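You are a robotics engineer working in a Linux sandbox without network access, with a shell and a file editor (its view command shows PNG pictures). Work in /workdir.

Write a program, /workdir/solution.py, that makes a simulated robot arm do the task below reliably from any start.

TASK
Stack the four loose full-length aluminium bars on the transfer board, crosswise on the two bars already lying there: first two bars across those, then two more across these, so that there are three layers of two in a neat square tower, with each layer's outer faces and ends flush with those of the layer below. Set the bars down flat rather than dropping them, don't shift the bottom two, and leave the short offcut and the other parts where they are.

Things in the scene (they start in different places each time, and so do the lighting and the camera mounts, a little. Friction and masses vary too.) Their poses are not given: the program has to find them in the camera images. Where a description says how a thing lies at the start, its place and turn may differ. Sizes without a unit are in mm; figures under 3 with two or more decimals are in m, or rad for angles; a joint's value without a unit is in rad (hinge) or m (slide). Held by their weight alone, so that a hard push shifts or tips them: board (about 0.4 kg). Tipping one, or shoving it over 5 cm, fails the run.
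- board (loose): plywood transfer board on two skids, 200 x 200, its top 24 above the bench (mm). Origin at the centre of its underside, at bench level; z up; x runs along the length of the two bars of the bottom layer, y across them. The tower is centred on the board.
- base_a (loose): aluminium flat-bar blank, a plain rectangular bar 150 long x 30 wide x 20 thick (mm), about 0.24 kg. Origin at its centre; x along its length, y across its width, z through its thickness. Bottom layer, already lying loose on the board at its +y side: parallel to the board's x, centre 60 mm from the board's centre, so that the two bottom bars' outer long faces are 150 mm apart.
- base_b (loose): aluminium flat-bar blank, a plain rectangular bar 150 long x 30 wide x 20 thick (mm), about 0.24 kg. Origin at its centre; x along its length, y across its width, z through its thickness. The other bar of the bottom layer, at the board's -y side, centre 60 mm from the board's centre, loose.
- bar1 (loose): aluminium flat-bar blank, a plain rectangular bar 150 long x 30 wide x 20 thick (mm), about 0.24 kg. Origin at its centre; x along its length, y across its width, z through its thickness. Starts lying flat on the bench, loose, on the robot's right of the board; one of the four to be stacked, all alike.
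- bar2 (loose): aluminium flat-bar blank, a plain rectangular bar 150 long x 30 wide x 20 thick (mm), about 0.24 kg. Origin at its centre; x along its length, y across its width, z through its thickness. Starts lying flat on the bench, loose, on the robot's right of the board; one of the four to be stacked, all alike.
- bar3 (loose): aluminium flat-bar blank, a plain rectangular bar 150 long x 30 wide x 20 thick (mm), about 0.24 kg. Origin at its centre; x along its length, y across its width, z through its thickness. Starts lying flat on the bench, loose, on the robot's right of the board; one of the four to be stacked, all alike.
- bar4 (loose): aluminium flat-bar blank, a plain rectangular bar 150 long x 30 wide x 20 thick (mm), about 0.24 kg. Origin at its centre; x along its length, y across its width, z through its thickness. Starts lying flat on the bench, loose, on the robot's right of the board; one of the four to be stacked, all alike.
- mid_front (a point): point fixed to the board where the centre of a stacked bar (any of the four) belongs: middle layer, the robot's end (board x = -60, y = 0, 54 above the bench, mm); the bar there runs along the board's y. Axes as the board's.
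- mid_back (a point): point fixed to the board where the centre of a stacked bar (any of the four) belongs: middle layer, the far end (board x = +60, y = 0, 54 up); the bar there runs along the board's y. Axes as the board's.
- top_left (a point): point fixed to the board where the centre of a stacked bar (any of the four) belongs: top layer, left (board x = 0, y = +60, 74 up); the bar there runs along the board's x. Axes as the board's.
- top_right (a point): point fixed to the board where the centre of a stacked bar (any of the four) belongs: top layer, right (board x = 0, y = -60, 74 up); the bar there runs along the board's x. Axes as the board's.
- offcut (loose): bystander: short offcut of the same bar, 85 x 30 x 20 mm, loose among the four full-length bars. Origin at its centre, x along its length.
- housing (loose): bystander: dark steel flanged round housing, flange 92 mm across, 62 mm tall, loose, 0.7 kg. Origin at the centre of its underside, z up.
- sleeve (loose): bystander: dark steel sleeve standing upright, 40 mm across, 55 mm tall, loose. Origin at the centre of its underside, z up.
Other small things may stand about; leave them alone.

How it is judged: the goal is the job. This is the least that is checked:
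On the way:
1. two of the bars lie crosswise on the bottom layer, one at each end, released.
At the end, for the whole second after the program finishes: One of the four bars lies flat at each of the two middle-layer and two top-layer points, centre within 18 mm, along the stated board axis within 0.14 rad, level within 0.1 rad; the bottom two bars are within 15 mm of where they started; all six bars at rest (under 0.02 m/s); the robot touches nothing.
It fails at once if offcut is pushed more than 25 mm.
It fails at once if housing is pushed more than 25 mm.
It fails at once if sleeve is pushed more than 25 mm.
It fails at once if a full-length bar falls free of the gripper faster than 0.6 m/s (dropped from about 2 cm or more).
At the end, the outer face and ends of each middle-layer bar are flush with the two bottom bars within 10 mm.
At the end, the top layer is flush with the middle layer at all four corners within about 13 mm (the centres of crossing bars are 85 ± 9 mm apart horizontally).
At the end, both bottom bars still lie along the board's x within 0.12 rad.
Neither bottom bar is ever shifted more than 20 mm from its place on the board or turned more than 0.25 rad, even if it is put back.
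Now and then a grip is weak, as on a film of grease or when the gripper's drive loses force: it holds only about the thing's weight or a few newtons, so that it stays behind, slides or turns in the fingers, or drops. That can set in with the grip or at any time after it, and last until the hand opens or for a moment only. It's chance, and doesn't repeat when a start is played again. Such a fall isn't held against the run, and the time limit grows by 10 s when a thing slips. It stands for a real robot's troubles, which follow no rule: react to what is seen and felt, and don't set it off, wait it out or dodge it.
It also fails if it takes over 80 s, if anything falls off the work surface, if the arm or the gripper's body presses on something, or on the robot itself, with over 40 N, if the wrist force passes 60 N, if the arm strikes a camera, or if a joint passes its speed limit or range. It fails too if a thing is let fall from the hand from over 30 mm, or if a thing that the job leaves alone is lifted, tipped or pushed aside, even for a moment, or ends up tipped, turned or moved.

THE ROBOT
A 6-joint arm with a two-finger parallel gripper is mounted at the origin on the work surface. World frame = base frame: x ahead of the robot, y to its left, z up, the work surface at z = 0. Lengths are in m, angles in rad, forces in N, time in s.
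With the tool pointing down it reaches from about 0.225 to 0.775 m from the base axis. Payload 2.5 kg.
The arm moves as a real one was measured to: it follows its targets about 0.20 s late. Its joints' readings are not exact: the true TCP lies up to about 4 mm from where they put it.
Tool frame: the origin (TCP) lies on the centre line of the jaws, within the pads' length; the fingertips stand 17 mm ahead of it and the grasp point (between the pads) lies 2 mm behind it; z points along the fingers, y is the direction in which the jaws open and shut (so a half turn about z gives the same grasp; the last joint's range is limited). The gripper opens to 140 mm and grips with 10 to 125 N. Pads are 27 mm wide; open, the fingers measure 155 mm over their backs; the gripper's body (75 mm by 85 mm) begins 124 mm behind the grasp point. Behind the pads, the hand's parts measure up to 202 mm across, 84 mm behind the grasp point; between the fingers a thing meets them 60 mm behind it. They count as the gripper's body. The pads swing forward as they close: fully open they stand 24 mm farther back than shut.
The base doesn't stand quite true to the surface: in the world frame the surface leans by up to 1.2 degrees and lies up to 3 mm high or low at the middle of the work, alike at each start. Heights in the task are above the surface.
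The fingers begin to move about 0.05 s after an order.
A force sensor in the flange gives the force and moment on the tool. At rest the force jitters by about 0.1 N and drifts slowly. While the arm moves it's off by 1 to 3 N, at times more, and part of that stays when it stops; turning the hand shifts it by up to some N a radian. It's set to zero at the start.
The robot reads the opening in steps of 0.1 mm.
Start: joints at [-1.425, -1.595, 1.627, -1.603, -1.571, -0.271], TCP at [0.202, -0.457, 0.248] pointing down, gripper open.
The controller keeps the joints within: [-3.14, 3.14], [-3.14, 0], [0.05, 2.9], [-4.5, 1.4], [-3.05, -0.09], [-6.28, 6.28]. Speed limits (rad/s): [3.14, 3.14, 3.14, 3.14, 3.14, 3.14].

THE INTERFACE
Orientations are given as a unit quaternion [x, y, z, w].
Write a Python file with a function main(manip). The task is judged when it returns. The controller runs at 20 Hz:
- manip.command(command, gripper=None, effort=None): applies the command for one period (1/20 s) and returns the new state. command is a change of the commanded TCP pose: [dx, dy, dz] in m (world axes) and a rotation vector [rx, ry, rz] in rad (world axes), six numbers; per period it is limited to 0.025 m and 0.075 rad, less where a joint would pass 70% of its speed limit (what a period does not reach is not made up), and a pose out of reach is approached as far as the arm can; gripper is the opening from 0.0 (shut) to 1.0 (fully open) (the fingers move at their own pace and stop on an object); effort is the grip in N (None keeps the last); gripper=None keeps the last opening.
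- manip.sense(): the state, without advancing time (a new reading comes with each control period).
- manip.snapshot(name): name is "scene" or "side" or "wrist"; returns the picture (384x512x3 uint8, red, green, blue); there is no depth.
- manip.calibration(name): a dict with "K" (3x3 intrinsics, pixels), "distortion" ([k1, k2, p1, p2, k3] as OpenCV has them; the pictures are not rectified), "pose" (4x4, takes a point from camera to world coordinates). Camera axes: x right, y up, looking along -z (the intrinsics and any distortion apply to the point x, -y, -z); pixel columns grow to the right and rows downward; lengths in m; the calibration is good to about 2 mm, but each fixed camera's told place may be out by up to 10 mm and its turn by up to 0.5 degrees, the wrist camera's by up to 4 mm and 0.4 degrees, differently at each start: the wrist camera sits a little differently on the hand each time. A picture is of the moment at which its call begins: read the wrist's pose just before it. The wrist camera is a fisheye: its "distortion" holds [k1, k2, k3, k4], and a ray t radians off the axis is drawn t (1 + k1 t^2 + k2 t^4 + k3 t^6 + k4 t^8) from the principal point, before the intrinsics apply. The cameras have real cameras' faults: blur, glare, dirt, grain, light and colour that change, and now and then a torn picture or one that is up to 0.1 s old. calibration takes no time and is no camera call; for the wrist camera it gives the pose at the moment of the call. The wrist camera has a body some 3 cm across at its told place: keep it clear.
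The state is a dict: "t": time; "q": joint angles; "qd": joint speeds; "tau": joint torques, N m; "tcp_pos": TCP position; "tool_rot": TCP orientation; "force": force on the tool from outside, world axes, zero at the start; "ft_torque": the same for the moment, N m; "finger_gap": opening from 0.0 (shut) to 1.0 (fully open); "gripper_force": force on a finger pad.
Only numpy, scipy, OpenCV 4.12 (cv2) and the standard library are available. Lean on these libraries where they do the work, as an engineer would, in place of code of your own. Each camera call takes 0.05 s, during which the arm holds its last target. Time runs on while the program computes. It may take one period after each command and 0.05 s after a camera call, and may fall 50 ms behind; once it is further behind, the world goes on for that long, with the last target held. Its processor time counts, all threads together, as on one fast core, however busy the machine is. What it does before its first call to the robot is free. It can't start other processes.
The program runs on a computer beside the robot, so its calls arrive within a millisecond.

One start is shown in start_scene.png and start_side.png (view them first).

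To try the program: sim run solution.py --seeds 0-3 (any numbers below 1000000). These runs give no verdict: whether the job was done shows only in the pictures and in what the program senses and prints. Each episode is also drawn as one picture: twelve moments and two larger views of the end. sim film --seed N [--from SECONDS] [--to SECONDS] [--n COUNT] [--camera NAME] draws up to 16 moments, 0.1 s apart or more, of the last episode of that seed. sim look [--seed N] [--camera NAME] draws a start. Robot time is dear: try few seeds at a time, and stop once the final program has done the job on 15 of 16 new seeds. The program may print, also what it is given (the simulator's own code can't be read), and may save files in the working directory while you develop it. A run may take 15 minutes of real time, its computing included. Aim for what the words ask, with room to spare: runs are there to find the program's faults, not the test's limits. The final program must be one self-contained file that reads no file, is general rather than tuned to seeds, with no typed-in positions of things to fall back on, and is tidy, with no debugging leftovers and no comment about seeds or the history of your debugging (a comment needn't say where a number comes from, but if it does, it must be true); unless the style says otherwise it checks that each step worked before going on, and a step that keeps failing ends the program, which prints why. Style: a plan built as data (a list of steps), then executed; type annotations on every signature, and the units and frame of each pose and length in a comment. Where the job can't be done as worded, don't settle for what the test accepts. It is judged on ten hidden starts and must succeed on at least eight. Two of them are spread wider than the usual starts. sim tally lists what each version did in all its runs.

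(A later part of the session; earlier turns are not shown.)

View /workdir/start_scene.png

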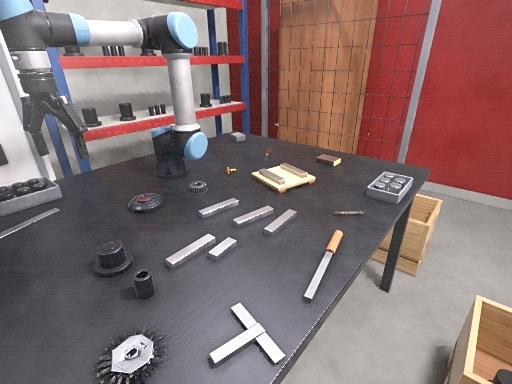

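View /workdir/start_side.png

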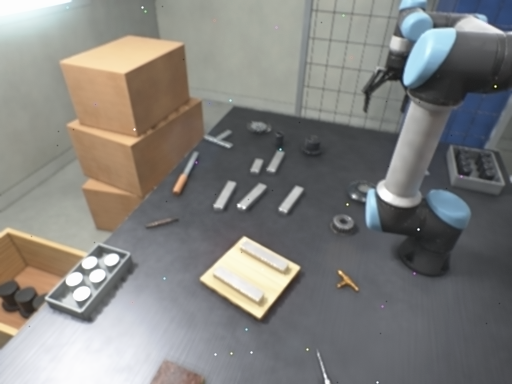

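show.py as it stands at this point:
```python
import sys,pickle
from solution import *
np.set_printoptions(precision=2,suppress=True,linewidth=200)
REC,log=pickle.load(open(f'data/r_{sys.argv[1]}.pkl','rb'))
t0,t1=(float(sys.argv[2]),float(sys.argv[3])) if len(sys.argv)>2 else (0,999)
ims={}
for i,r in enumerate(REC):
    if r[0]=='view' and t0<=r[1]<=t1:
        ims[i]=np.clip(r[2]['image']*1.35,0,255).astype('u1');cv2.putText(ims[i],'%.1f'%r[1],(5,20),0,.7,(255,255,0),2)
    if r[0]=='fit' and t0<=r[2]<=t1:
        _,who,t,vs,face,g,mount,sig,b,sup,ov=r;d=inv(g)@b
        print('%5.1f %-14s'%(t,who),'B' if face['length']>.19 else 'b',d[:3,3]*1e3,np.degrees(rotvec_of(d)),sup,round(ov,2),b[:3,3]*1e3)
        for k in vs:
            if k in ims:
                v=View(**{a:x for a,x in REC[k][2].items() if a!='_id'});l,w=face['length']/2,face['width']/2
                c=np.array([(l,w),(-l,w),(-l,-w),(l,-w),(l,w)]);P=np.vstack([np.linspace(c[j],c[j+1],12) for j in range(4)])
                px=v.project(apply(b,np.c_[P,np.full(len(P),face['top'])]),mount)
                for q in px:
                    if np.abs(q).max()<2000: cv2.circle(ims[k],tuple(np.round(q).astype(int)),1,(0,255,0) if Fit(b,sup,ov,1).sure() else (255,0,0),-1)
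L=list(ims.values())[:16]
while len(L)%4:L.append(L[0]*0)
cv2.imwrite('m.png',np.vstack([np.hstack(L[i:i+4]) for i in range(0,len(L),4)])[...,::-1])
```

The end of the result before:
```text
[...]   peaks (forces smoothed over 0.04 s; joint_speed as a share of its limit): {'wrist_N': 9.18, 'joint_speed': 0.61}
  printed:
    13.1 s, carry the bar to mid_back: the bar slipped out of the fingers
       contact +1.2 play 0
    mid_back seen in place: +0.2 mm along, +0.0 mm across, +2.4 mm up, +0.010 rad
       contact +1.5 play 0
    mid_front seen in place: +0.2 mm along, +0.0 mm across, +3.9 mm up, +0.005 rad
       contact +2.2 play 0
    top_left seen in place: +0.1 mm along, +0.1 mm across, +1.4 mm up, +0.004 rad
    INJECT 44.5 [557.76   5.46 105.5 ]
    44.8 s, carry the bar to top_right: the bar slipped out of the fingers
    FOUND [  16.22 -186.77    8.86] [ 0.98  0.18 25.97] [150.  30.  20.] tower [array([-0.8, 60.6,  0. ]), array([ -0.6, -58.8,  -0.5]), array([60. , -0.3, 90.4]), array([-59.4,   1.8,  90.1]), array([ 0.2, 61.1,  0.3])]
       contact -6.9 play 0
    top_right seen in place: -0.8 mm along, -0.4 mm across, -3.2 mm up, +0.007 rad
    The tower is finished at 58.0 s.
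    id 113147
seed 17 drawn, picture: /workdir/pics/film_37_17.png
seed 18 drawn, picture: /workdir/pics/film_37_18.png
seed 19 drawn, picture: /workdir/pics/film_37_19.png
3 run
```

```bash
cd /workdir; python3 - <<'E'
import pickle,numpy as np
for k,t0,t1 in ((113147,54.2,57.1),(111856,31.5,35)):
    REC,log=pickle.load(open(f'data/r_{k}.pkl','rb'));print(k)
    for s in log[::2]:
        if t0<s['t']<t1: print('%.2f z %.1f fz %.1f gap %.1f gf %.1f'%(s['t'],s['tcp_pos'][2]*1e3,s['force'][2],s['finger_gap']*140,s['gripper_force']))
E
python3 show.py 113147 50 60 | cut -c1-130| tail -9;python3 show.py 111856 27 37 | cut -c1-130; python3 show.py 111934 53.5 72 | cut -c1-130 | tail -16
```

View /workdir/m.png

```text
113147
54.23 z 111.9 fz -2.6 gap 27.3 gf 45.8
54.33 z 111.8 fz -2.8 gap 27.3 gf 45.8
54.43 z 111.8 fz -2.4 gap 27.3 gf 45.8
54.53 z 111.8 fz -2.4 gap 27.3 gf 45.8
54.68 z 111.8 fz -2.3 gap 27.3 gf 45.8
54.78 z 111.8 fz -2.3 gap 27.3 gf 45.8
54.88 z 111.4 fz -2.1 gap 27.3 gf 45.6
54.98 z 109.5 fz -1.6 gap 28.0 gf 35.2
55.08 z 105.8 fz -1.5 gap 28.2 gf 31.2
55.18 z 101.7 fz -1.3 gap 28.2 gf 31.1
55.28 z 99.1 fz -2.0 gap 28.2 gf 31.1
55.38 z 98.0 fz -2.0 gap 28.2 gf 31.1
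55.48 z 97.6 fz -1.9 gap 28.2 gf 31.1
55.58 z 97.2 fz -1.9 gap 28.2 gf 31.1
55.68 z 96.6 fz -1.8 gap 28.2 gf 31.1
55.78 z 95.8 fz -2.0 gap 28.2 gf 31.1
55.88 z 95.0 fz -1.7 gap 28.2 gf 31.1
55.98 z 94.1 fz -1.4 gap 28.2 gf 31.1
56.08 z 93.2 fz -2.0 gap 28.2 gf 31.1
56.18 z 92.3 fz -2.0 gap 28.2 gf 31.1
56.28 z 91.6 fz 3.5 gap 28.2 gf 31.0
56.38 z 90.9 fz 3.3 gap 28.3 gf 31.2
56.48 z 90.1 fz 3.6 gap 28.3 gf 31.1
56.58 z 89.2 fz 3.5 gap 28.3 gf 31.1
56.68 z 88.3 fz 3.3 gap 28.3 gf 31.1
56.78 z 87.4 fz 3.6 gap 28.5 gf 31.1
56.88 z 86.5 fz 3.5 gap 28.5 gf 31.1
56.98 z 85.5 fz 0.4 gap 47.4 gf 0.0
57.08 z 85.1 fz 0.5 gap 48.0 gf 0.0
111856
31.54 z 107.0 fz -1.1 gap 27.4 gf 46.1
31.64 z 107.0 fz -1.3 gap 27.4 gf 46.1
31.74 z 107.0 fz -1.4 gap 27.4 gf 46.1
31.84 z 107.0 fz -1.2 gap 27.4 gf 46.1
31.94 z 107.0 fz -1.5 gap 27.4 gf 46.1
32.04 z 106.9 fz -1.0 gap 27.4 gf 46.1
32.14 z 106.9 fz -1.5 gap 27.4 gf 46.1
32.24 z 106.8 fz -1.4 gap 27.4 gf 46.1
32.34 z 106.8 fz -2.1 gap 27.4 gf 46.1
32.44 z 106.7 fz -1.4 gap 27.4 gf 46.1
32.54 z 106.7 fz -1.7 gap 27.4 gf 46.1
32.64 z 106.7 fz -1.5 gap 27.4 gf 46.1
32.79 z 106.7 fz -1.4 gap 27.4 gf 46.1
32.89 z 106.7 fz -1.6 gap 27.4 gf 46.1
32.99 z 106.3 fz -1.2 gap 27.4 gf 46.0
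33.09 z 104.4 fz -1.0 gap 28.5 gf 28.0
33.19 z 100.8 fz -1.4 gap 28.5 gf 26.4
33.29 z 96.8 fz -1.4 gap 28.5 gf 26.4
33.39 z 94.2 fz -1.4 gap 28.5 gf 26.4
33.49 z 93.1 fz -1.0 gap 28.5 gf 26.4
33.59 z 92.6 fz -1.2 gap 28.5 gf 26.4
33.69 z 92.4 fz -1.2 gap 28.5 gf 26.4
33.79 z 92.0 fz -1.1 gap 28.5 gf 26.4
33.89 z 91.3 fz -1.4 gap 28.5 gf 26.4
33.99 z 90.5 fz 3.1 gap 28.6 gf 26.2
34.09 z 89.9 fz 4.0 gap 28.6 gf 26.4
34.19 z 89.1 fz 3.7 gap 28.6 gf 26.4
34.29 z 88.2 fz 3.9 gap 28.6 gf 26.4
34.39 z 87.3 fz 3.9 gap 28.6 gf 26.4
34.49 z 86.4 fz 3.6 gap 28.8 gf 26.4
34.59 z 85.5 fz 3.5 gap 28.8 gf 26.4
34.69 z 84.6 fz 3.5 gap 28.8 gf 26.4
34.79 z 83.7 fz 3.7 gap 28.8 gf 26.4
34.89 z 82.8 fz 3.8 gap 28.8 gf 26.4
34.99 z 82.3 fz 15.4 gap 28.8 gf 27.5
 51.1 fit_bar        b [ 0.27  0.5  -0.53] [ 0.   -0.01  0.06] [1. 1. 1. 1.] 1.0 [500.86   0.01   9.32]
 52.8 fit_bar        b [ 0.11 -0.92 -0.05] [ 0.   -0.04 -0.65] [1.   1.   1.   0.71] 0.9 [501.33  -1.03   9.62]
 54.6 fit_bar        b [-0.27 -0.1   0.04] [ 0.   -0.01 -0.18] [1.   1.   1.   0.71] 0.9 [540.71 121.64  94.84]
 54.6 measure_board  B [-0.08  0.06  0.12] [ 0.   -0.    0.01] [1.   0.   0.67 1.  ] 0.96 [566.51 175.07   0.99]
 58.0 measure_board  B [ 0.17 -0.23  0.03] [ 0.   -0.   -0.02] [1.   0.67 0.67 1.  ] 1.0 [566.56 174.8    0.89]
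 58.0 fit_bar        b [-0.99 -0.7   1.88] [0.   0.03 0.4 ] [1. 1. 1. 1.] 1.0 [540.21 121.58  71.8 ]
 28.1 fit_bar        b [-0.19 -0.22 -0.94] [ 0.   -0.02 -0.11] [1. 1. 1. 1.] 1.0 [ 443.81 -247.67   11.24]
 29.8 fit_bar        b [-0.48  0.3  -0.24] [ 0.   -0.04 -0.01] [1.   1.   1.   0.86] 0.95 [ 444.53 -247.54   11.41]
 32.7 fit_bar        b [-0.11 -0.19 -0.13] [ 0.   -0.01 -0.79] [1.   1.   1.   0.57] 0.86 [514.77 148.77  95.36]
 32.7 measure_board  B [0.25 0.62 0.13] [-0.   -0.    0.06] [1. 0. 1. 1.] 1.0 [506.9   91.85   1.86]
 36.2 measure_board  B [-0.04 -0.23  0.12] [ 0.   -0.   -0.02] [1.   0.33 1.   1.  ] 1.0 [506.83  91.64   1.84]
 36.2 fit_bar        b [-1.1  -0.19  2.75] [-0.    0.07  0.11] [1. 1. 1. 1.] 1.0 [514.73 149.88  73.68]
 54.6 fit_bar        b [ 0.03 -0.04  0.49] [0.   0.01 0.04] [1. 1. 1. 1.] 1.0 [514.43 183.61   9.52]
 61.0 fit_bar        b [ 0.03 -0.5   0.61] [-0.    0.01 -0.35] [1. 1. 1. 1.] 1.0 [569.17 158.97   8.88]
 62.8 fit_bar        b [-0.02 -0.81  0.01] [ 0.   -0.   -0.85] [0.   0.   0.83 0.57] 0.69 [569.15 158.26   9.29]
 62.8 fit_bar        b [-0.43 -0.4  -1.11] [ 0.02 -4.87 -1.08] [0.   0.   1.   0.29] 0.47 [568.92 158.81   8.18]
 64.6 fit_bar        b [-0.71 -1.1   0.14] [ 0.    0.   -0.38] [1. 1. 1. 1.] 1.0 [568.07 158.25   9.03]
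 66.3 fit_bar        b [-0.02 -0.91  0.02] [ 0.  -0.  -0.8] [0.   0.   0.83 0.43] 0.62 [567.98 157.44   9.44]
 66.3 fit_bar        b [-1.99 -0.79  0.14] [ 0.01 -0.85 -0.88] [0.   0.   0.86 0.43] 0.64 [566.25 158.37   9.6 ]
 68.0 fit_bar        b [-0.01 -0.62 -0.05] [-0.  -0.  -0.8] [0.   0.   0.67 0.57] 0.62 [506.09 254.2   95.23]
 68.0 fit_bar        b [-1.32 -0.46 -3.95] [ 0.01 -0.93 -0.66] [0.   0.   0.67 0.43] 0.54 [504.92 254.95  91.35]
 68.0 measure_board  B [ 0.38 -0.01 -0.07] [-0.    0.    0.03] [1.   0.   0.67 1.  ] 0.96 [530.11 310.79   1.88]
 71.6 measure_board  B [-0.23 -0.01  0.  ] [-0.    0.   -0.02] [1.   1.   0.33 1.  ] 1.0 [529.89 310.88   1.96]
 71.6 fit_bar        b [-0.21 -0.71  0.64] [ 0.    0.02 -0.58] [1. 1. 1. 1.] 1.0 [506.27 254.43  75.4 ]
```

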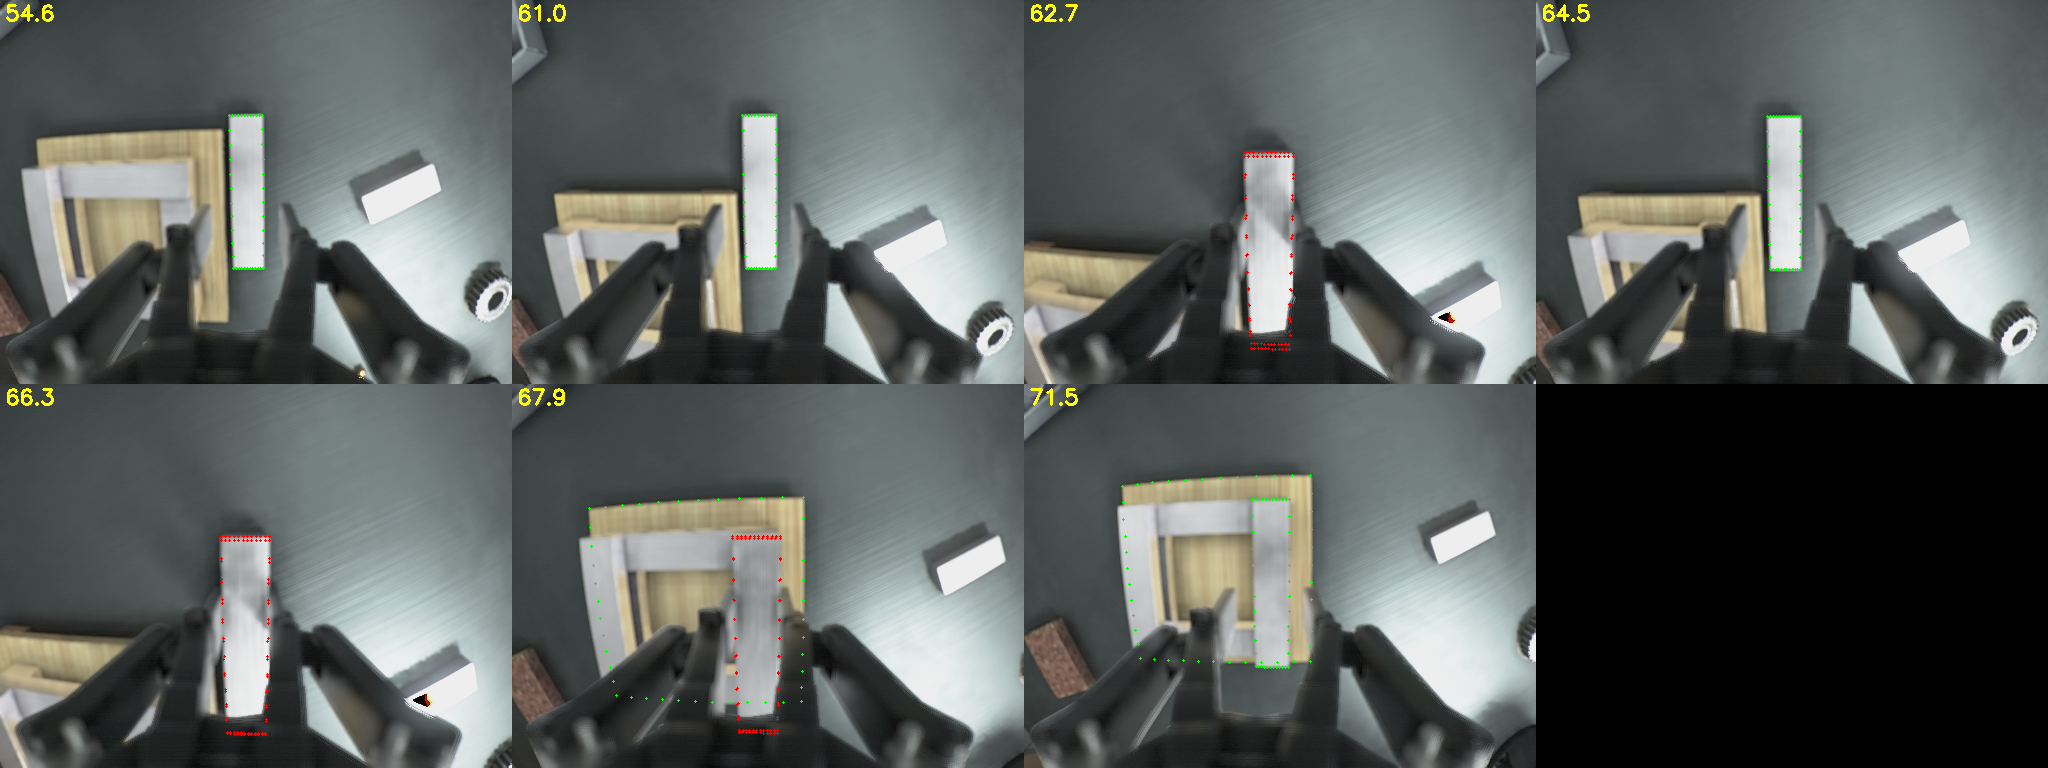

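```bash
cd /workdir; cat > t5.py <<'E'
import pickle,glob
from solution import *
np.set_printoptions(precision=2,suppress=True,linewidth=200)
for f in sorted(glob.glob('data/r_*')):
    REC,log=pickle.load(open(f,'rb'));V=[]
    for r in REC:
        if r[0]=='view' and len(V)<5:
            d=dict(r[2]);d['image']=d['image'].astype('f4');V.append(View(**d))
    xs,ys=np.arange(*SEARCH_X,CELL),np.arange(*SEARCH_Y,CELL);I=np.eye(4)
    W=find_rectangles(outline_map(V[:4],I,flat(0,0,.024),WOOD_ON_BENCH,xs,ys),xs,ys,.2,.2)
    g=outline_map(V,I,flat(0,0,.02),METAL_ON_BENCH,xs,ys)
    ok=lambda h:np.hypot(h[1],h[2])<.82 and np.abs(apply(inv(flat(W[0][1],W[0][2],0,W[0][3])),np.array([h[1],h[2],0]))).max()>.1
    B=[h for h in find_rectangles(g,xs,ys,.15,.03) if ok(h)];O=[h for h in find_rectangles(g,xs,ys,.085,.03) if ok(h)]
    print(f[7:13],np.array([h[0] for h in W[:2]]),np.array(W[0][1:3]),np.array([h[0] for h in B[:6]]),np.array([h[0] for h in O[:2]]),'ymin %.2f rmax %.2f'%(min(h[2] for h in B[:4]),max(np.hypot(*h[1:3]) for h in B[:4])))
E
python3 t5.py; awk 'length>100{print FILENAME": "FNR}' solution.py; sed -n '/^# -* robot/,$p' solution.py | head -330
```

```bash
cd /workdir; sed -n '1,/^# -* robot/p' solution.py
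```

```text
109662 [0.66] [0.46 0.26] [0.87 0.85 0.83 0.82 0.26 0.21] [0.89 0.45] ymin -0.35 rmax 0.68
109762 [0.42] [0.4  0.32] [0.88 0.88 0.85 0.83] [0.88 0.42] ymin -0.33 rmax 0.68
solution.py: 618
solution.py: 670
# ------------------------------------------------------------------- robot

RATE = 20                    # control periods per second
SPEED, TURN_SPEED, ACCELERATION = 0.45, 1.4, 2.0     # m/s, rad/s, m/s^2
TOUCH_SPEED = 0.009          # m/s
UNLOADED_FORCE, TOUCH_FORCE, KNOCK_FORCE = 1.5, 6.0, 10.0    # N, against the motion
CARRY_EFFORT, SEAT_EFFORT = 45.0, 15.0               # N; gripped lightly, a bar swivels flat
DOWN = pose(rotvec=(np.pi, 0, 0))                    # the tool, pointing down on a level frame


class StepFailed(Exception):
    """A step of the plan did not have the effect it should."""


def between(start: Array, goal: Array, share: float, bow: Array) -> Array:
    """The pose a share of the way from start to goal, on a path bowed by bow (world, m)."""
    result = pose(rotvec=rotvec_of(goal @ inv(start)) * share) @ start
    result[:3, 3] = (start[:3, 3] + (goal[:3, 3] - start[:3, 3]) * share
                     + 4 * share * (1 - share) * bow)
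    return result


class Robot:
    """The arm, the gripper and the wrist camera. Poses are the tool's, in the world."""

    def __init__(self, manip: Any) -> None:
        self.manip = manip
        self.state = manip.sense()
        self.target = self.tool()
        self.least_gap = -np.inf     # m; closing past it means that the bar has left the hand

    def tool(self) -> Array:
        return pose(self.state["tcp_pos"], Rotation.from_quat(self.state["tool_rot"]).as_rotvec())

    def gap(self) -> float:
        """The opening, m."""
        return self.state["finger_gap"] * STROKE

    def step(self, target: Array, opening: float | None = None,
             effort: float | None = None) -> None:
        """Command a pose, and an opening (m) and effort (N) if given, for one period."""
        change = np.r_[target[:3, 3] - self.target[:3, 3], rotvec_of(target @ inv(self.target))]
        self.state = self.manip.command(
            change, gripper=None if opening is None else opening / STROKE, effort=effort)
        self.target = target
        if self.gap() < self.least_gap:
            self.least_gap = -np.inf
            raise StepFailed("the bar slipped out of the fingers")

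    def stop(self) -> None:
        """Take back the part of the motion that the lagging arm has not yet made."""
        back = self.tool()[:3, 3] - self.target[:3, 3]
        self.step(pose(back * min(1.0, 0.024 / (np.linalg.norm(back) + 1e-9))) @ self.target)

    def settle(self, check: Callable[[], None] = lambda: None) -> None:
        """Wait until the arm is still."""
        for period in range(RATE):
            self.step(self.target)
            check()
            if period >= 2 and np.abs(self.state["qd"]).max() < 0.012:
                return

    def glide(self, goal: Array, speed: float = SPEED, bow: Sequence[float] = (0, 0, 0),
              check: Callable[[], None] = lambda: None) -> None:
        """Command a smooth path to goal at up to speed (m/s), without waiting for the arm."""
        start, bow = self.target, np.asarray(bow, float)
        length = np.linalg.norm(goal[:3, 3] - start[:3, 3]) + 1.5 * np.linalg.norm(bow)
        angle = np.linalg.norm(rotvec_of(goal @ inv(start)))
        duration = max(1.5 * length / speed, 1.5 * angle / TURN_SPEED,
                       np.sqrt(6 * max(length, 0.15 * angle) / ACCELERATION))
        for u in np.linspace(0, 1, int(duration * RATE) + 2)[1:]:
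            self.step(between(start, goal, u * u * (3 - 2 * u), bow))
            check()

    def move(self, goal: Array, bow: Sequence[float] = (0, 0, 0)) -> None:
        """Go to goal through free space and stop there."""
        for _ in range(2):
            self.glide(goal, bow=bow)
            self.settle()
            miss = inv(goal) @ self.tool()
            if np.linalg.norm(miss[:3, 3]) < 0.002 and np.linalg.norm(rotvec_of(miss)) < 0.01:
                return
            self.target, bow = self.tool(), (0, 0, 0)
        raise StepFailed("the arm cannot reach its goal")

    def advance(self, goal: Array, speed: float) -> None:
        """Go to goal at up to speed (m/s); fail if anything stands firmly in the way."""
        resting = np.array(self.state["force"])
        way = goal[:3, 3] - self.target[:3, 3]
        way /= np.linalg.norm(way) + 1e-9

        def check() -> None:
            if (resting - self.state["force"]) @ way > KNOCK_FORCE:
                self.stop()
                raise StepFailed("the hand met something in its way")
        self.glide(goal, speed, check=check)
        self.settle(check)

    def touch_down(self, travel: float) -> bool:
        """Creep down by up to travel (m); tell whether the held bar came to rest on something."""
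        resting = self.state["force"][2]
        for _ in range(int(travel / TOUCH_SPEED * RATE) + 4):
            self.step(flat(0, 0, -TOUCH_SPEED / RATE) @ self.target)
            if self.state["force"][2] - resting > TOUCH_FORCE:
                self.stop()
                return True
        # A weak grip passes on no firm push, but the bar's weight still comes off the hand.
        return bool(self.state["force"][2] - resting > UNLOADED_FORCE)

    def fingers(self, opening: float, effort: float | None = None) -> None:
        """Send the fingers to an opening (m) and wait until they stop."""
        self.least_gap = -np.inf
        for period in range(RATE):
            before = self.gap()
            self.step(self.target, opening, effort)
            if period >= 2 and abs(self.gap() - before) < 0.0005:
                return

    def look(self) -> View:
        self.state = self.manip.sense()
        told = self.manip.calibration("wrist")
        image = self.manip.snapshot("wrist").astype(np.float32)
        camera = inv(self.tool()) @ np.asarray(told["pose"]) @ np.diag([1.0, -1, -1, 1])
        return View(image, hand_mask(image.shape, self.gap()), self.tool(), camera,
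                    np.asarray(told["K"], float), np.asarray(told["distortion"], float))


# --------------------------------------------------------------------- job

# Heights of the TCP above the bench, m.
SURVEY_HEIGHT, SEARCH_HEIGHT, TRAVEL_HEIGHT = 0.28, 0.20, 0.118
OVER_BYSTANDERS = 0.074      # m above the bench, for the underside of a lifted bar
CLEARANCE = 0.020            # m kept under a carried bar, more than it can slide in the fingers
OPENING = 0.048              # m, for going round a bar
BITE, SHALLOW_BITE = 0.016, 0.010    # m by which the fingertips reach below a bar's top
HEIGHT_DOUBT = 0.0055        # m above its expected seat from which a bar is lowered by touch
FINGER_ROOM = 0.0025         # m kept between the fingers and anything but the bar
REACH = (0.30, 0.77)         # m from the base axis, for the TCP
WRIST_REACH = (0.33, 0.85)   # m from the base axis, for the wrist while the hand leans
WRIST = 0.33                 # m from the TCP back to the wrist
LEAN = 0.84                  # rad; a bar on edge topples once it leans by 0.59
FLUSH = (0.004, 0.004, 0.008)        # m by which a stacked bar may miss its slot: x, y, z
SQUARE = 0.04                # rad, likewise
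TRIES = 4                    # failures of one step that end the program

# Where the survey's pictures are taken: x, y (m) and yaw (rad) of the tool, world.
SURVEY = ((0.53, -0.30, -1.57), (0.53, -0.07, -1.57), (0.53, 0.16, -1.57), (0.50, 0.24, 0.0))
SECOND_SURVEY = ((0.40, 0.26, 0.0), (0.60, 0.00, 0.0), (0.40, -0.10, 0.0), (0.54, -0.33, -0.5))
# Where a search's pictures are taken: the TCP ahead of and beside the missing bar, m.
SEARCH_SPOTS = ((0.0, 0.0), (-0.07, 0.07), (-0.07, -0.07))

# How far a guessed pose may be out: x, y, z (m), then turns about x, y, z (rad), body frame.
SETTLED = (0.002, 0.002, 0.0007, 0.001, 0.001, 0.02)
LYING = (0.01, 0.01, 0.0015, 0.003, 0.003, 0.1)
GRIPPED = (0.004, 0.003, 0.0005, 0.002, 0.003, 0.02)
SLIPPED = (0.015, 0.001, 0.006, 0.005, 0.15, 0.01)
FALLEN = (0.02, 0.02, 0.015, 0.08, 0.25, 0.2)

Box = tuple[Array, Array]    # pose of the centre (world) and size (m)


@dataclass(frozen=True)
class Slot:
    """A bar's place in the tower."""
    name: str
    place: Array             # pose of the bar, board frame


def layer_height(layer: int) -> float:
    """Height (m) of the bars' centres in a layer, counted from 0, above the bench."""
    return BOARD_TOP + (layer + 0.5) * BAR[2]


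BOTTOM = tuple(flat(0, side * ROW, layer_height(0)) for side in (1, -1))     # board frame
SLOTS = (Slot("mid_back", flat(ROW, 0, layer_height(1), np.pi / 2)),
         Slot("mid_front", flat(-ROW, 0, layer_height(1), np.pi / 2)),
         Slot("top_left", flat(0, ROW, layer_height(2))),
         Slot("top_right", flat(0, -ROW, layer_height(2))))


def facing(bar: Array, yaw: float) -> Array:
    """Of a bar's two like poses, end for end, the one that points nearer to yaw (rad)."""
    return bar if np.cos(yaw_of(bar) - yaw) >= 0 else bar @ flat(0, 0, 0, np.pi)


def apart(first: Array, second: Array) -> float:
    """Horizontal distance (m) between two poses in one frame."""
    return float(np.linalg.norm(first[:2, 3] - second[:2, 3]))


def in_line(first: Array, second: Array, along: float, above: float) -> bool:
    """Whether two bar poses in one frame share a line, within along (m) and above (m)."""
    gap = facing(inv(second) @ first, 0.0)
    return bool(np.all(np.abs(gap[:3, 3]) < (along, 0.015, above)) and abs(yaw_of(gap)) < 0.2)


def skin(box: Array, size: Array) -> Array:
    """Points (m) spread over a box of a size (m), in the frame of its pose."""
    shares = product(np.linspace(-0.5, 0.5, 13), (-0.5, 0, 0.5), (-0.5, 0, 0.5))
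    return apply(box, np.array(list(shares)) * size)


def finger_points(tool: Array, opening: float) -> Array:
    """Points (world, m) on the outside of the fingers, at a tool pose (world) and opening (m)."""
    return apply(tool, np.array([(x, side * (opening / 2 + out), FINGERTIP - back)
                                 for x, side, (out, back)
                                 in product((-0.014, 0, 0.014), (-1, 1), FINGER)]))


def distances(points: Array, boxes: Sequence[Box]) -> Array:
    """Distance (m) of each point (world) from the nearest of the boxes; negative inside."""
    nearest = np.full(len(points), np.inf)
    for box, size in boxes:
        beyond = np.abs(apply(inv(box), points)) - size / 2
        nearest = np.minimum(nearest, np.linalg.norm(np.maximum(beyond, 0), axis=1)
                             + np.minimum(beyond.max(axis=1), 0))
    return nearest


@dataclass
class Job:
    """What is known of the scene, and the steps that change it. Poses are in the world."""
    robot: Robot
    views: list[View] = field(default_factory=list)          # of the survey
    mount: Array = field(default_factory=pose)               # camera frame
    bench: Array = field(default_factory=pose)
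    board: Array = field(default_factory=pose)
    bottom: list[Array] = field(default_factory=list)        # bottom bars, board frame
    stacked: list[Array] = field(default_factory=list)       # finished bars, board frame
    loose: list[Array] = field(default_factory=list)         # bars waiting on the bench
    vacant: list[Array] = field(default_factory=list)        # where the bars taken so far lay
    offcut: list[Array] = field(default_factory=list)        # empty if it was not seen
    bar: Array | None = None                                 # the bar in work
    size: Array = field(default_factory=lambda: BAR)         # that bar as it lies: BAR or ON_EDGE
    held: Array | None = None                                # that bar, tool frame, if gripped
    play: float = 0.0                                        # m; doubt about its height there
    lost: int = 0                                            # times in a row that it was missed

    # ---- geometry of the scene

    def over(self, x: float, y: float, height: float, yaw: float) -> Array:
        """Tool pose pointing down at x, y, height (bench frame, m), drawn within reach."""
        radius = np.hypot(x, y)
        scale = np.clip(radius, *REACH) / radius
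        return self.bench @ flat(x * scale, y * scale, height, yaw) @ DOWN

    def height(self, body: Array) -> float:
        """Height (m) of a pose above the bench."""
        return float((inv(self.bench) @ body)[2, 3])

    def on_board(self, bars: Sequence[Array]) -> list[Array]:
        """World poses of bars given in the board frame."""
        return [self.board @ bar for bar in bars]

    def things(self) -> list[Box]:
        """All that is known to lie on the bench, but for the bar in work."""
        bars = self.loose + self.on_board(self.bottom + self.stacked)
        board = self.board @ flat(0, 0, BOARD_TOP / 2), np.array([BOARD_SIDE, BOARD_SIDE, BOARD_TOP])
        return [(bar, BAR) for bar in bars] + [(box, OFFCUT) for box in self.offcut] + [board]

    def solids(self) -> list[Box]:
        """The things and the bench itself."""
        return self.things() + [(self.bench @ flat(0, 0, -2), np.full(3, 4.0))]

    def slot_pose(self, slot: Slot) -> Array:
        """Where a slot's bar belongs, given how the two bottom bars lie."""
        shift = np.mean([bar[:2, 3] for bar in self.bottom], axis=0)
        turn = np.mean([yaw_of(bar) for bar in self.bottom])
        return self.board @ flat(*shift, 0, turn) @ slot.place

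    def room(self, tool: Array, opening: float) -> float:
        """The distance (m) from the fingers, at a tool pose and an opening (m), to all else."""
        return float(distances(finger_points(tool, opening), self.solids()).min())

    def grip_on(self, bar: Array) -> tuple[Array, float] | None:
        """A tool pose (bar frame) and opening (m) that fit the bar in work at this pose, if any."""
        bites = (BITE, SHALLOW_BITE) if self.size is BAR else (SHALLOW_BITE,)
        for along, bite, slack in product((0, 0.012, -0.012, 0.024, -0.024, 0.036, -0.036),
                                          bites, (OPENING - BAR[1], 0.006)):
            grip = flat(along, 0, self.size[2] / 2 - bite + FINGERTIP) @ DOWN
            if self.room(bar @ grip, self.size[1] + slack) > FINGER_ROOM:
                return grip, self.size[1] + slack
        return None

    def route(self, place: Array) -> tuple[Array, Array, Array]:
        """How to carry the held bar to just above place: tool poses after the lift and at
        the end, and the bow (m) of the path between them.

        The route stays low and, where it can, off things that the bar could fall on.
        """
        here = self.robot.target
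        underside = apply(inv(self.bench), skin(here @ self.held, self.size))[:, 2].min()
        tower = [(bar, BAR) for bar in self.on_board(self.bottom + self.stacked)]
        tall = (0, 0, 1)
        shunned = (([(box, OFFCUT + tall) for box in self.offcut], 3.0),
                   ([(box, BAR + tall) for box in self.loose], 1.0))
        outline = skin(self.held, self.size)[::2]
        routes = []
        for rise in CLEARANCE + np.arange(4) * BAR[2]:
            goal = flat(0, 0, rise) @ place @ inv(self.held)
            level = max(OVER_BYSTANDERS, self.height(place) + rise - BAR[2] / 2)
            start = flat(0, 0, max(level - underside, CLEARANCE)) @ here
            line = goal[:3, 3] - start[:3, 3]
            straight = [between(start, goal, u, np.zeros(3)) for u in np.linspace(0, 1, 15)]
            for width in np.linspace(-0.4, 0.4, 9):
                bow = np.cross(line, (0, 0, 1)) * width * min(1.0, 0.3 / np.linalg.norm(line))
                path = [pose(4 * u * (1 - u) * bow) @ tool
                        for u, tool in zip(np.linspace(0, 1, 15), straight)]
                points = np.vstack([apply(tool, outline) for tool in path])
                strays = any(not REACH[0] < np.hypot(*tool[:2, 3]) < REACH[1] for tool in path[2:-2])
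                grazes = distances(points, tower).min() < 0.75 * CLEARANCE
                risk = sum(weight * np.maximum(0.025 - distances(points, boxes), 0).mean()
                           for boxes, weight in shunned)
                routes.append((100 * grazes + 10 * strays + 100 * risk + 3 * rise
                               + np.linalg.norm(bow), start, goal, bow))
            if min(route[0] for route in routes) < 10:
                break
        return min(routes, key=lambda route: route[0])[1:]

    def toppling_place(self) -> tuple[Array, Array]:
        """Where to stand the held bar, leaning off its edge, and where it will then lie flat."""
        for turn, across, along, origin, side in product(
                (0, 0.5, -0.5, 1.0, -1.0), (0, 0.025, -0.025), (0, 0.03, -0.03),
                self.vacant, (-1, 1)):
            spot = facing(origin @ flat(along, across, 0, turn), yaw_of(self.robot.target))
            hinge = spot @ flat(0, -side * BAR[1] / 2, -BAR[2] / 2)
            place = (hinge @ pose(rotvec=(-side * LEAN, 0, 0))
                     @ flat(0, -side * ON_EDGE[1] / 2, ON_EDGE[2] / 2))
            tool = place @ inv(self.held)
            wrist = np.hypot(*apply(tool, np.array([0, 0, -WRIST]))[:2])
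Traceback (most recent call last):
  File "/workdir/t5.py", line 8, in <module>
    d=dict(r[2]);d['image']=d['image'].astype('f4');V.append(View(**d))
                                                             ~~~~^^^^^
TypeError: View.__init__() got an unexpected keyword argument '_id'
```

```text
"""Stack four aluminium bars crosswise on the two that lie on the transfer board.

The wrist camera surveys the bench. Box models are fitted to the edges in its
pictures, which also calibrates the camera's mount and the lean of the bench.
Each bar is then looked at closely, gripped, measured in the hand, set down by
touch and measured again on the tower.

Units: m, rad, N, s; image lengths in px. A pose is a 4x4 matrix that takes
points from a body's frame to the frame named in the comment beside it. Frames:
  world  the robot's base
  bench  the world, leaned and raised so that z = 0 is the work surface
  board  centre of the board's underside, x along the bottom bars, z up
  tool   the TCP, z along the fingers, y across the jaws
  bar    centre of a bar, x along its length, z up as it lies
"""
from __future__ import annotations

from dataclasses import dataclass, field, replace
from itertools import product
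from typing import Any, Callable, Sequence

import cv2
import numpy as np
from scipy.optimize import least_squares
from scipy.spatial.transform import Rotation

Array = np.ndarray

# Sizes, m.
BAR = np.array([0.150, 0.030, 0.020])
ON_EDGE = BAR[[0, 2, 1]]     # a bar that stands on a narrow face
BOARD_SIDE = 0.200
BOARD_TOP = 0.024
ROW = 0.060                  # from the tower's axis to the centre of each bar
OFFCUT = np.array([0.085, 0.030, 0.020])
STROKE = 0.140               # the gripper's full opening
FINGERTIP = 0.017            # ahead of the TCP
# A finger's outline: (out from the pad's face, back from the tip).
FINGER = ((0, 0), (0.01, 0), (0.01, 0.015), (0.01, 0.03), (0.016, 0.045), (0.022, 0.06),
          (0.029, 0.075), (0.036, 0.09), (0.046, 0.12), (0.055, 0.15))

BLOOM = 0.5                  # px by which blur tends to widen a bright thing on each side

# Weights of red, green and blue that make a thing brighter than its surroundings.
METAL_ON_BENCH = np.array([0.3, 0.4, 0.3], np.float32)
METAL_ON_WOOD = np.array([-0.5, 0.0, 1.2], np.float32)
WOOD_ON_BENCH = np.array([1.0, 0.5, -1.0], np.float32)

# The part of the bench that is searched: x and y ranges, bench frame, and cell size, m.
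SEARCH_X, SEARCH_Y, CELL = (0.20, 0.90), (-0.62, 0.55), 0.0025
WORK_MIDDLE = (0.52, 0.0)    # x, y about which the bench's lean is expressed, world, m


# ---------------------------------------------------------------- geometry

def pose(xyz: Sequence[float] = (0, 0, 0), rotvec: Sequence[float] = (0, 0, 0)) -> Array:
    """Pose from a translation (m) and a rotation vector (rad)."""
    result = np.eye(4)
    result[:3, :3] = cv2.Rodrigues(np.asarray(rotvec, float))[0]
    result[:3, 3] = xyz
    return result


def flat(x: float, y: float, z: float, yaw: float = 0.0) -> Array:
    """Level pose at x, y, z (m), turned by yaw (rad) about z."""
    return pose((x, y, z), (0, 0, yaw))


def inv(matrix: Array) -> Array:
    return np.linalg.inv(matrix)


def apply(matrix: Array, points: Array) -> Array:
    return points @ matrix[:3, :3].T + matrix[:3, 3]


def rotvec_of(matrix: Array) -> Array:
    return Rotation.from_matrix(matrix[:3, :3]).as_rotvec()


def yaw_of(matrix: Array) -> float:
    return float(np.arctan2(matrix[1, 0], matrix[0, 0]))


# ------------------------------------------------------------------ vision

@dataclass
class View:
    """One wrist picture and where it was taken from."""
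    image: Array             # float RGB
    free: Array              # 1 where the hand does not hide the scene
    tool: Array              # tool pose, world
    camera: Array            # camera pose as told, tool frame, with x right, y down, z ahead
    intrinsics: Array
    distortion: Array

    def eye(self, mount: Array) -> Array:
        """Camera pose, world; mount is the correction to the told pose, camera frame."""
        return self.tool @ self.camera @ mount

    def project(self, points: Array, mount: Array) -> Array:
        """Pixels (px) of points (world, m)."""
        rays = apply(inv(self.eye(mount)), points)
        plane = rays[:, :2] / np.maximum(rays[:, 2:], 1e-3)
        return cv2.fisheye.distortPoints(plane[None], self.intrinsics, self.distortion)[0]

    def without(self, bars: Sequence[Array], mount: Array) -> View:
        """The same view, with bars at these poses (world) masked out."""
        corners = np.array(list(product((-0.5, 0, 0.5), (-0.5, 0.5), (-0.5, 0.5)))) * (BAR + 0.006)
        free = self.free.copy()
        for bar in bars:
            outline = cv2.convexHull(self.project(apply(bar, corners), mount).astype(np.int32))
            cv2.fillConvexPoly(free, outline, 0)
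        return replace(self, free=free)


@dataclass(frozen=True)
class Face:
    """The rectangular top face of a box."""
    length: float            # m, along the body's x
    width: float             # m, along the body's y
    top: float               # height of the face in the body's frame, m
    depth: float             # how far the box's sides reach down from it, m
    colour: Array            # channel weights that bring the face out


@dataclass
class Edges:
    """Places where the outline of a face was found in one view."""
    view: View
    points: Array            # on the outline, body frame, m
    sides: Array             # 0 to 3: the +x, -x, +y or -y side
    normals: Array           # outward, in the image
    offsets: Array           # px: normal . pixel, of the edge found
    sought: Array            # the number of places tried on each side

    def residuals(self, body: Array, mount: Array) -> Array:
        """How far (px) the edges found lie outside those of a body at this pose (world)."""
        if not len(self.points):
            return np.zeros(0)
        pixels = self.view.project(apply(body, self.points), mount)
        return self.offsets - np.sum(pixels * self.normals, axis=1)


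BOARD = Face(BOARD_SIDE, BOARD_SIDE, BOARD_TOP, 0.012, WOOD_ON_BENCH)


def bar_face(size: Array, colour: Array) -> Face:
    """The top of a bar that lies with this size (m) along x, y and z."""
    return Face(size[0], size[1], size[2] / 2, size[2], colour)


def hand_mask(shape: Sequence[int], gap: float) -> Array:
    """1 where the wrist picture is clear of the hand, at an opening of gap (m)."""
    # Outline (px) of the left finger at openings of 63 and 140 mm; the right one mirrors it.
    half = np.array([(206, 203), (208, 262), (192, 290), (200, 341), (250, 341), (250, 384),
                     (0, 384), (0, 322), (105, 238), (150, 220), (178, 203)], float)
    full = np.array([(150, 205), (152, 262), (135, 290), (175, 330), (250, 330), (250, 384),
                     (0, 384), (0, 262), (20, 250), (60, 228), (115, 205)], float)
    left = half + (full - half) * (gap - 0.063) / (STROKE - 0.063)
    right = left * (-1, 1) + (494, 0)
    right[6:8, 0] = shape[1]
    mask = np.ones(shape[:2], np.uint8)
    for outline in (left, right):
        cv2.fillPoly(mask, [np.round(outline).astype(np.int32)], 0)
    return mask


def sample(image: Array, pixels: Array) -> Array:
    """The image's values at an (n, m, 2) array of pixels; zero outside it."""
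    return cv2.remap(image, pixels.astype(np.float32), None, cv2.INTER_LINEAR)


def find_edges(view: View, face: Face, body: Array, mount: Array, reach: float) -> Edges:
    """Look for a face's outline within reach (m) of where its pose (world) puts it.

    Sides whose flank shows in the picture are left out, since the flank's upper and
    lower edges cannot be told apart.
    """
    half = np.array([face.length, face.width, 0.0]) / 2
    points, outward, sides = [], [], []
    for side, (axis, sign) in enumerate(((0, 1), (0, -1), (1, 1), (1, -1))):
        span = half[1 - axis] - 0.006
        for along in np.linspace(-span, span, max(4, round(span / 0.006))):
            points.append(np.eye(3)[axis] * sign * half[axis] + np.eye(3)[1 - axis] * along)
            outward.append(np.eye(3)[axis] * sign)
            sides.append(side)
    points = np.array(points) + (0, 0, face.top)
    outward, sides = np.array(outward), np.array(sides)

    def pixels_of(shift: Array) -> Array:
        return view.project(apply(body, points + shift), mount)

    pixels = pixels_of(np.zeros(3))
    tangents = pixels_of(np.cross((0, 0, 1e-3), outward)) - pixels
    tangents /= np.linalg.norm(tangents, axis=1, keepdims=True) + 1e-9
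    normals = tangents[:, ::-1] * (1, -1)
    scale = np.sum((pixels_of(outward * 1e-3) - pixels) * normals, axis=1) / 1e-3  # px per m
    normals *= np.sign(scale)[:, None]
    flank = np.sum((pixels_of(np.array([0, 0, -face.depth])) - pixels) * normals, axis=1)

    pitch = 0.5              # px between the samples of a profile
    count = int(max(2.0, reach * np.median(np.abs(scale))) / pitch) + 2
    steps = np.arange(-count, count + 1) * pitch
    grid = pixels[:, None] + normals[:, None] * steps[:, None]
    free = sample(view.free, grid)
    burnt_out = sample(view.image, grid).min(axis=(1, 2)) > 0.93 * view.image[::4, ::4].max()
    usable = (flank < 1.0) & (free[:, count - 3:count + 4].min(axis=1) > 0) & ~burnt_out
    profile = np.mean([sample(view.image, grid + tangents[:, None] * k) @ face.colour
                       for k in (-2.5, -1.25, 0, 1.25, 2.5)], axis=0)
    fall = -np.gradient(cv2.GaussianBlur(profile, (7, 1), 1.2), pitch, axis=1) * free
    nearness = 1 - 0.4 * (steps / steps[-1]) ** 2
    best = np.argmax((fall * nearness)[:, 1:-1], axis=1) + 1
    before, peak, after = (fall[np.arange(len(best)), best + k] for k in (-1, 0, 1))
    curve = np.minimum(before - 2 * peak + after, -1e-6)
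    shift = 0.5 * (before - after) / curve
    found = usable & (peak > 1.5) & (np.abs(shift) < 2.0)
    offsets = np.sum(pixels * normals, axis=1) + steps[best] + shift * pitch
    return Edges(view, points[found], sides[found], normals[found], offsets[found],
                 np.bincount(sides[usable], minlength=4))


def solve(residuals: Callable[[Array], Array], start: Array, sigmas: Array) -> Array:
    """Robust fit of parameters to residuals (px), with zero-mean priors of given sigmas."""
    def cost(scaled: Array) -> Array:
        errors = residuals(scaled * sigmas)
        return np.concatenate([errors / (1 + (errors / 0.8) ** 2) ** 0.3, 0.7 * scaled])
    return least_squares(cost, start / sigmas, method="lm", ftol=1e-3, xtol=1e-4).x * sigmas


@dataclass
class Fit:
    """A body's pose as fitted to pictures."""
    body: Array              # pose, world
    support: Array           # for each side, the share of its outline that was found
    overall: float           # the same for the whole outline
    weakest: float           # the least support of a side that was in view

    def sure(self, share: float = 0.55) -> bool:
        """Whether enough was found to fix the pose both lengthwise and across."""
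        return min(self.overall, self.support[:2].max(), self.support[2:].max()) >= share


def fit_body(views: Sequence[View], face: Face, guess: Array, mount: Array,
             sigmas: Sequence[float], reaches: Sequence[float] = (0.008, 0.003)) -> Fit:
    """Refine a guessed pose (world), looking for edges within each of reaches (m) in turn.

    sigmas say how far the guess may be out: x, y, z (m) and three turns (rad), body frame.
    """
    def placed(params: Array) -> Array:
        return guess @ pose(params[:3], params[3:6])

    def errors(params: Array) -> Array:
        body = placed(params)
        return np.concatenate([e.residuals(body, mount) for e in edges]) - BLOOM - params[6]

    params = np.zeros(7)
    for reach in reaches:
        edges = [find_edges(view, face, placed(params), mount, reach) for view in views]
        params = solve(errors, params, np.array([*sigmas, BLOOM]))
    edges = [find_edges(view, face, placed(params), mount, 0.005) for view in views]
    sides = np.concatenate([e.sides for e in edges])
    agreed = np.bincount(sides[np.abs(errors(params)) < 1.2], minlength=4)
    sought = np.sum([e.sought for e in edges], axis=0)
    support = agreed / np.maximum(sought, 3)
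    return Fit(placed(params), support, agreed.sum() / max(sought.sum(), 10),
               support[sought >= 3].min(initial=1.0))


def calibrate(views: Sequence[View], bodies: Sequence[tuple[Face, Array]],
              ) -> tuple[Array, Array, list[Array]]:
    """Fit the camera's mount, the bench and bodies lying on it (poses, bench frame) together.

    Returns the mount's correction, the bench's pose and the bodies' poses (both world).
    """
    def unpack(params: Array) -> tuple[Array, Array, list[Array]]:
        bench = (pose((*WORK_MIDDLE, params[6]), (*params[7:9], 0))
                 @ inv(flat(*WORK_MIDDLE, 0)))
        return (pose(params[:3], params[3:6]), bench,
                [bench @ guess @ flat(x, y, 0, yaw)
                 for (_, guess), (x, y, yaw) in zip(bodies, params[11:].reshape(-1, 3))])

    def errors(params: Array) -> Array:
        mount, _, poses = unpack(params)
        return np.concatenate([e.residuals(poses[k], mount) - BLOOM
                               - params[9 if bodies[k][0] is BOARD else 10]
                               for k, e in edges if len(e.points)])

    # Mount (m, rad), bench height (m) and lean (rad), bloom (px), then each body (m, m, rad).
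    sigmas = np.array([0.0025] * 3 + [0.004] * 3 + [0.003, 0.015, 0.015] + [BLOOM] * 2
                      + [0.02, 0.02, 0.1] * len(bodies))
    params = np.zeros(len(sigmas))
    for reach in (0.009, 0.004):
        mount, _, poses = unpack(params)
        edges = [(k, find_edges(view, face, poses[k], mount, reach))
                 for view in views for k, (face, _) in enumerate(bodies)]
        params = solve(errors, params, sigmas)
    return unpack(params)


def outline_map(views: Sequence[View], mount: Array, plane: Array, colour: Array,
                xs: Array, ys: Array) -> Array:
    """Brightness gradient on a grid (xs, ys in m) in a plane (pose, world), over all views.

    Gradients are squashed to at most unit length, so that faint edges count too.
    """
    grid = np.stack([*np.meshgrid(xs, ys), np.zeros((len(ys), len(xs)))], axis=-1)
    points = apply(plane, grid.reshape(-1, 3))
    total = np.zeros((len(ys), len(xs), 2), np.float32)
    weights = np.full((len(ys), len(xs), 1), 0.02, np.float32)
    for view in views:
        pixels = view.project(points, mount).reshape(len(ys), len(xs), 2)
        top = cv2.GaussianBlur(sample(view.image @ colour, pixels), (0, 0), 0.8)
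        slope = np.dstack([cv2.Sobel(top, -1, *order, scale=1 / 8) for order in ((1, 0), (0, 1))])
        rays = points - view.eye(mount)[:3, 3]
        steep = (rays[:, 2] ** 2 / np.sum(rays ** 2, axis=1)).reshape(top.shape) ** 2
        weight = (cv2.erode(sample(view.free, pixels), np.ones((5, 5))) * steep)[..., None]
        total += weight * slope / (np.linalg.norm(slope, axis=2, keepdims=True) + 3.0)
        weights += weight
    return total / weights


def find_rectangles(slope: Array, xs: Array, ys: Array, length: float, width: float,
                    ) -> list[tuple[float, float, float, float]]:
    """Bright rectangles of a size (m) in an outline map: (score, x, y, yaw), best first."""
    rows, cols = slope.shape[:2]
    half_l, half_w = length / 2 / CELL, width / 2 / CELL
    # Each piece of the outline: centre (cells), axis of its normal, sign of the gradient.
    pieces = [((k * half_l * 2 / 3, s * half_w), 1, -s) for k in (-1, 0, 1) for s in (-1, 1)]
    pieces += [((s * half_l, 0), 0, -s) for s in (-1, 1)]
    hits = []
    size = int(np.hypot(rows, cols))
    for yaw in np.arange(0, np.pi / 2 if length == width else np.pi, np.radians(4)):
        cos, sin = np.cos(yaw), np.sin(yaw)
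        turn = np.array([[cos, -sin], [sin, cos]])
        to_map = np.c_[turn, (np.array([cols, rows]) - turn @ (size, size)) / 2]
        turned = cv2.warpAffine(cv2.transform(slope, turn.T), to_map, (size, size),
                                flags=cv2.INTER_LINEAR | cv2.WARP_INVERSE_MAP)
        across = (cv2.blur(turned[..., 0], (1, int(half_w * 1.5) | 1)),
                  cv2.blur(turned[..., 1], (int(half_l * 0.6) | 1, 1)))
        margin = int(half_l) + 2
        inner = size - 2 * margin
        parts = []
        for (dx, dy), axis, sign in pieces:
            col, row = margin + round(dx), margin + round(dy)
            parts.append(across[axis][row:row + inner, col:col + inner] * sign)
        score = 0.5 * (np.min(parts, axis=0) + np.mean(parts, axis=0))
        peaks = (score > 0.2) & (score >= cv2.dilate(score, np.ones((9, 9))))
        for row, col in zip(*np.nonzero(peaks)):
            x, y = to_map @ (col + margin, row + margin, 1) * CELL + (xs[0], ys[0])
            hits.append((float(score[row, col]), x, y, yaw))
    kept: list[tuple[float, float, float, float]] = []
    for hit in sorted(hits, reverse=True):
        seen = [apply(inv(flat(x, y, 0, yaw)), np.array([hit[1], hit[2], 0]))
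                for _, x, y, yaw in kept]
        if all(abs(p[0]) > length * 0.6 or abs(p[1]) > width * 0.8 for p in seen):
            kept.append(hit)
    return kept


# ------------------------------------------------------------------- robot
```

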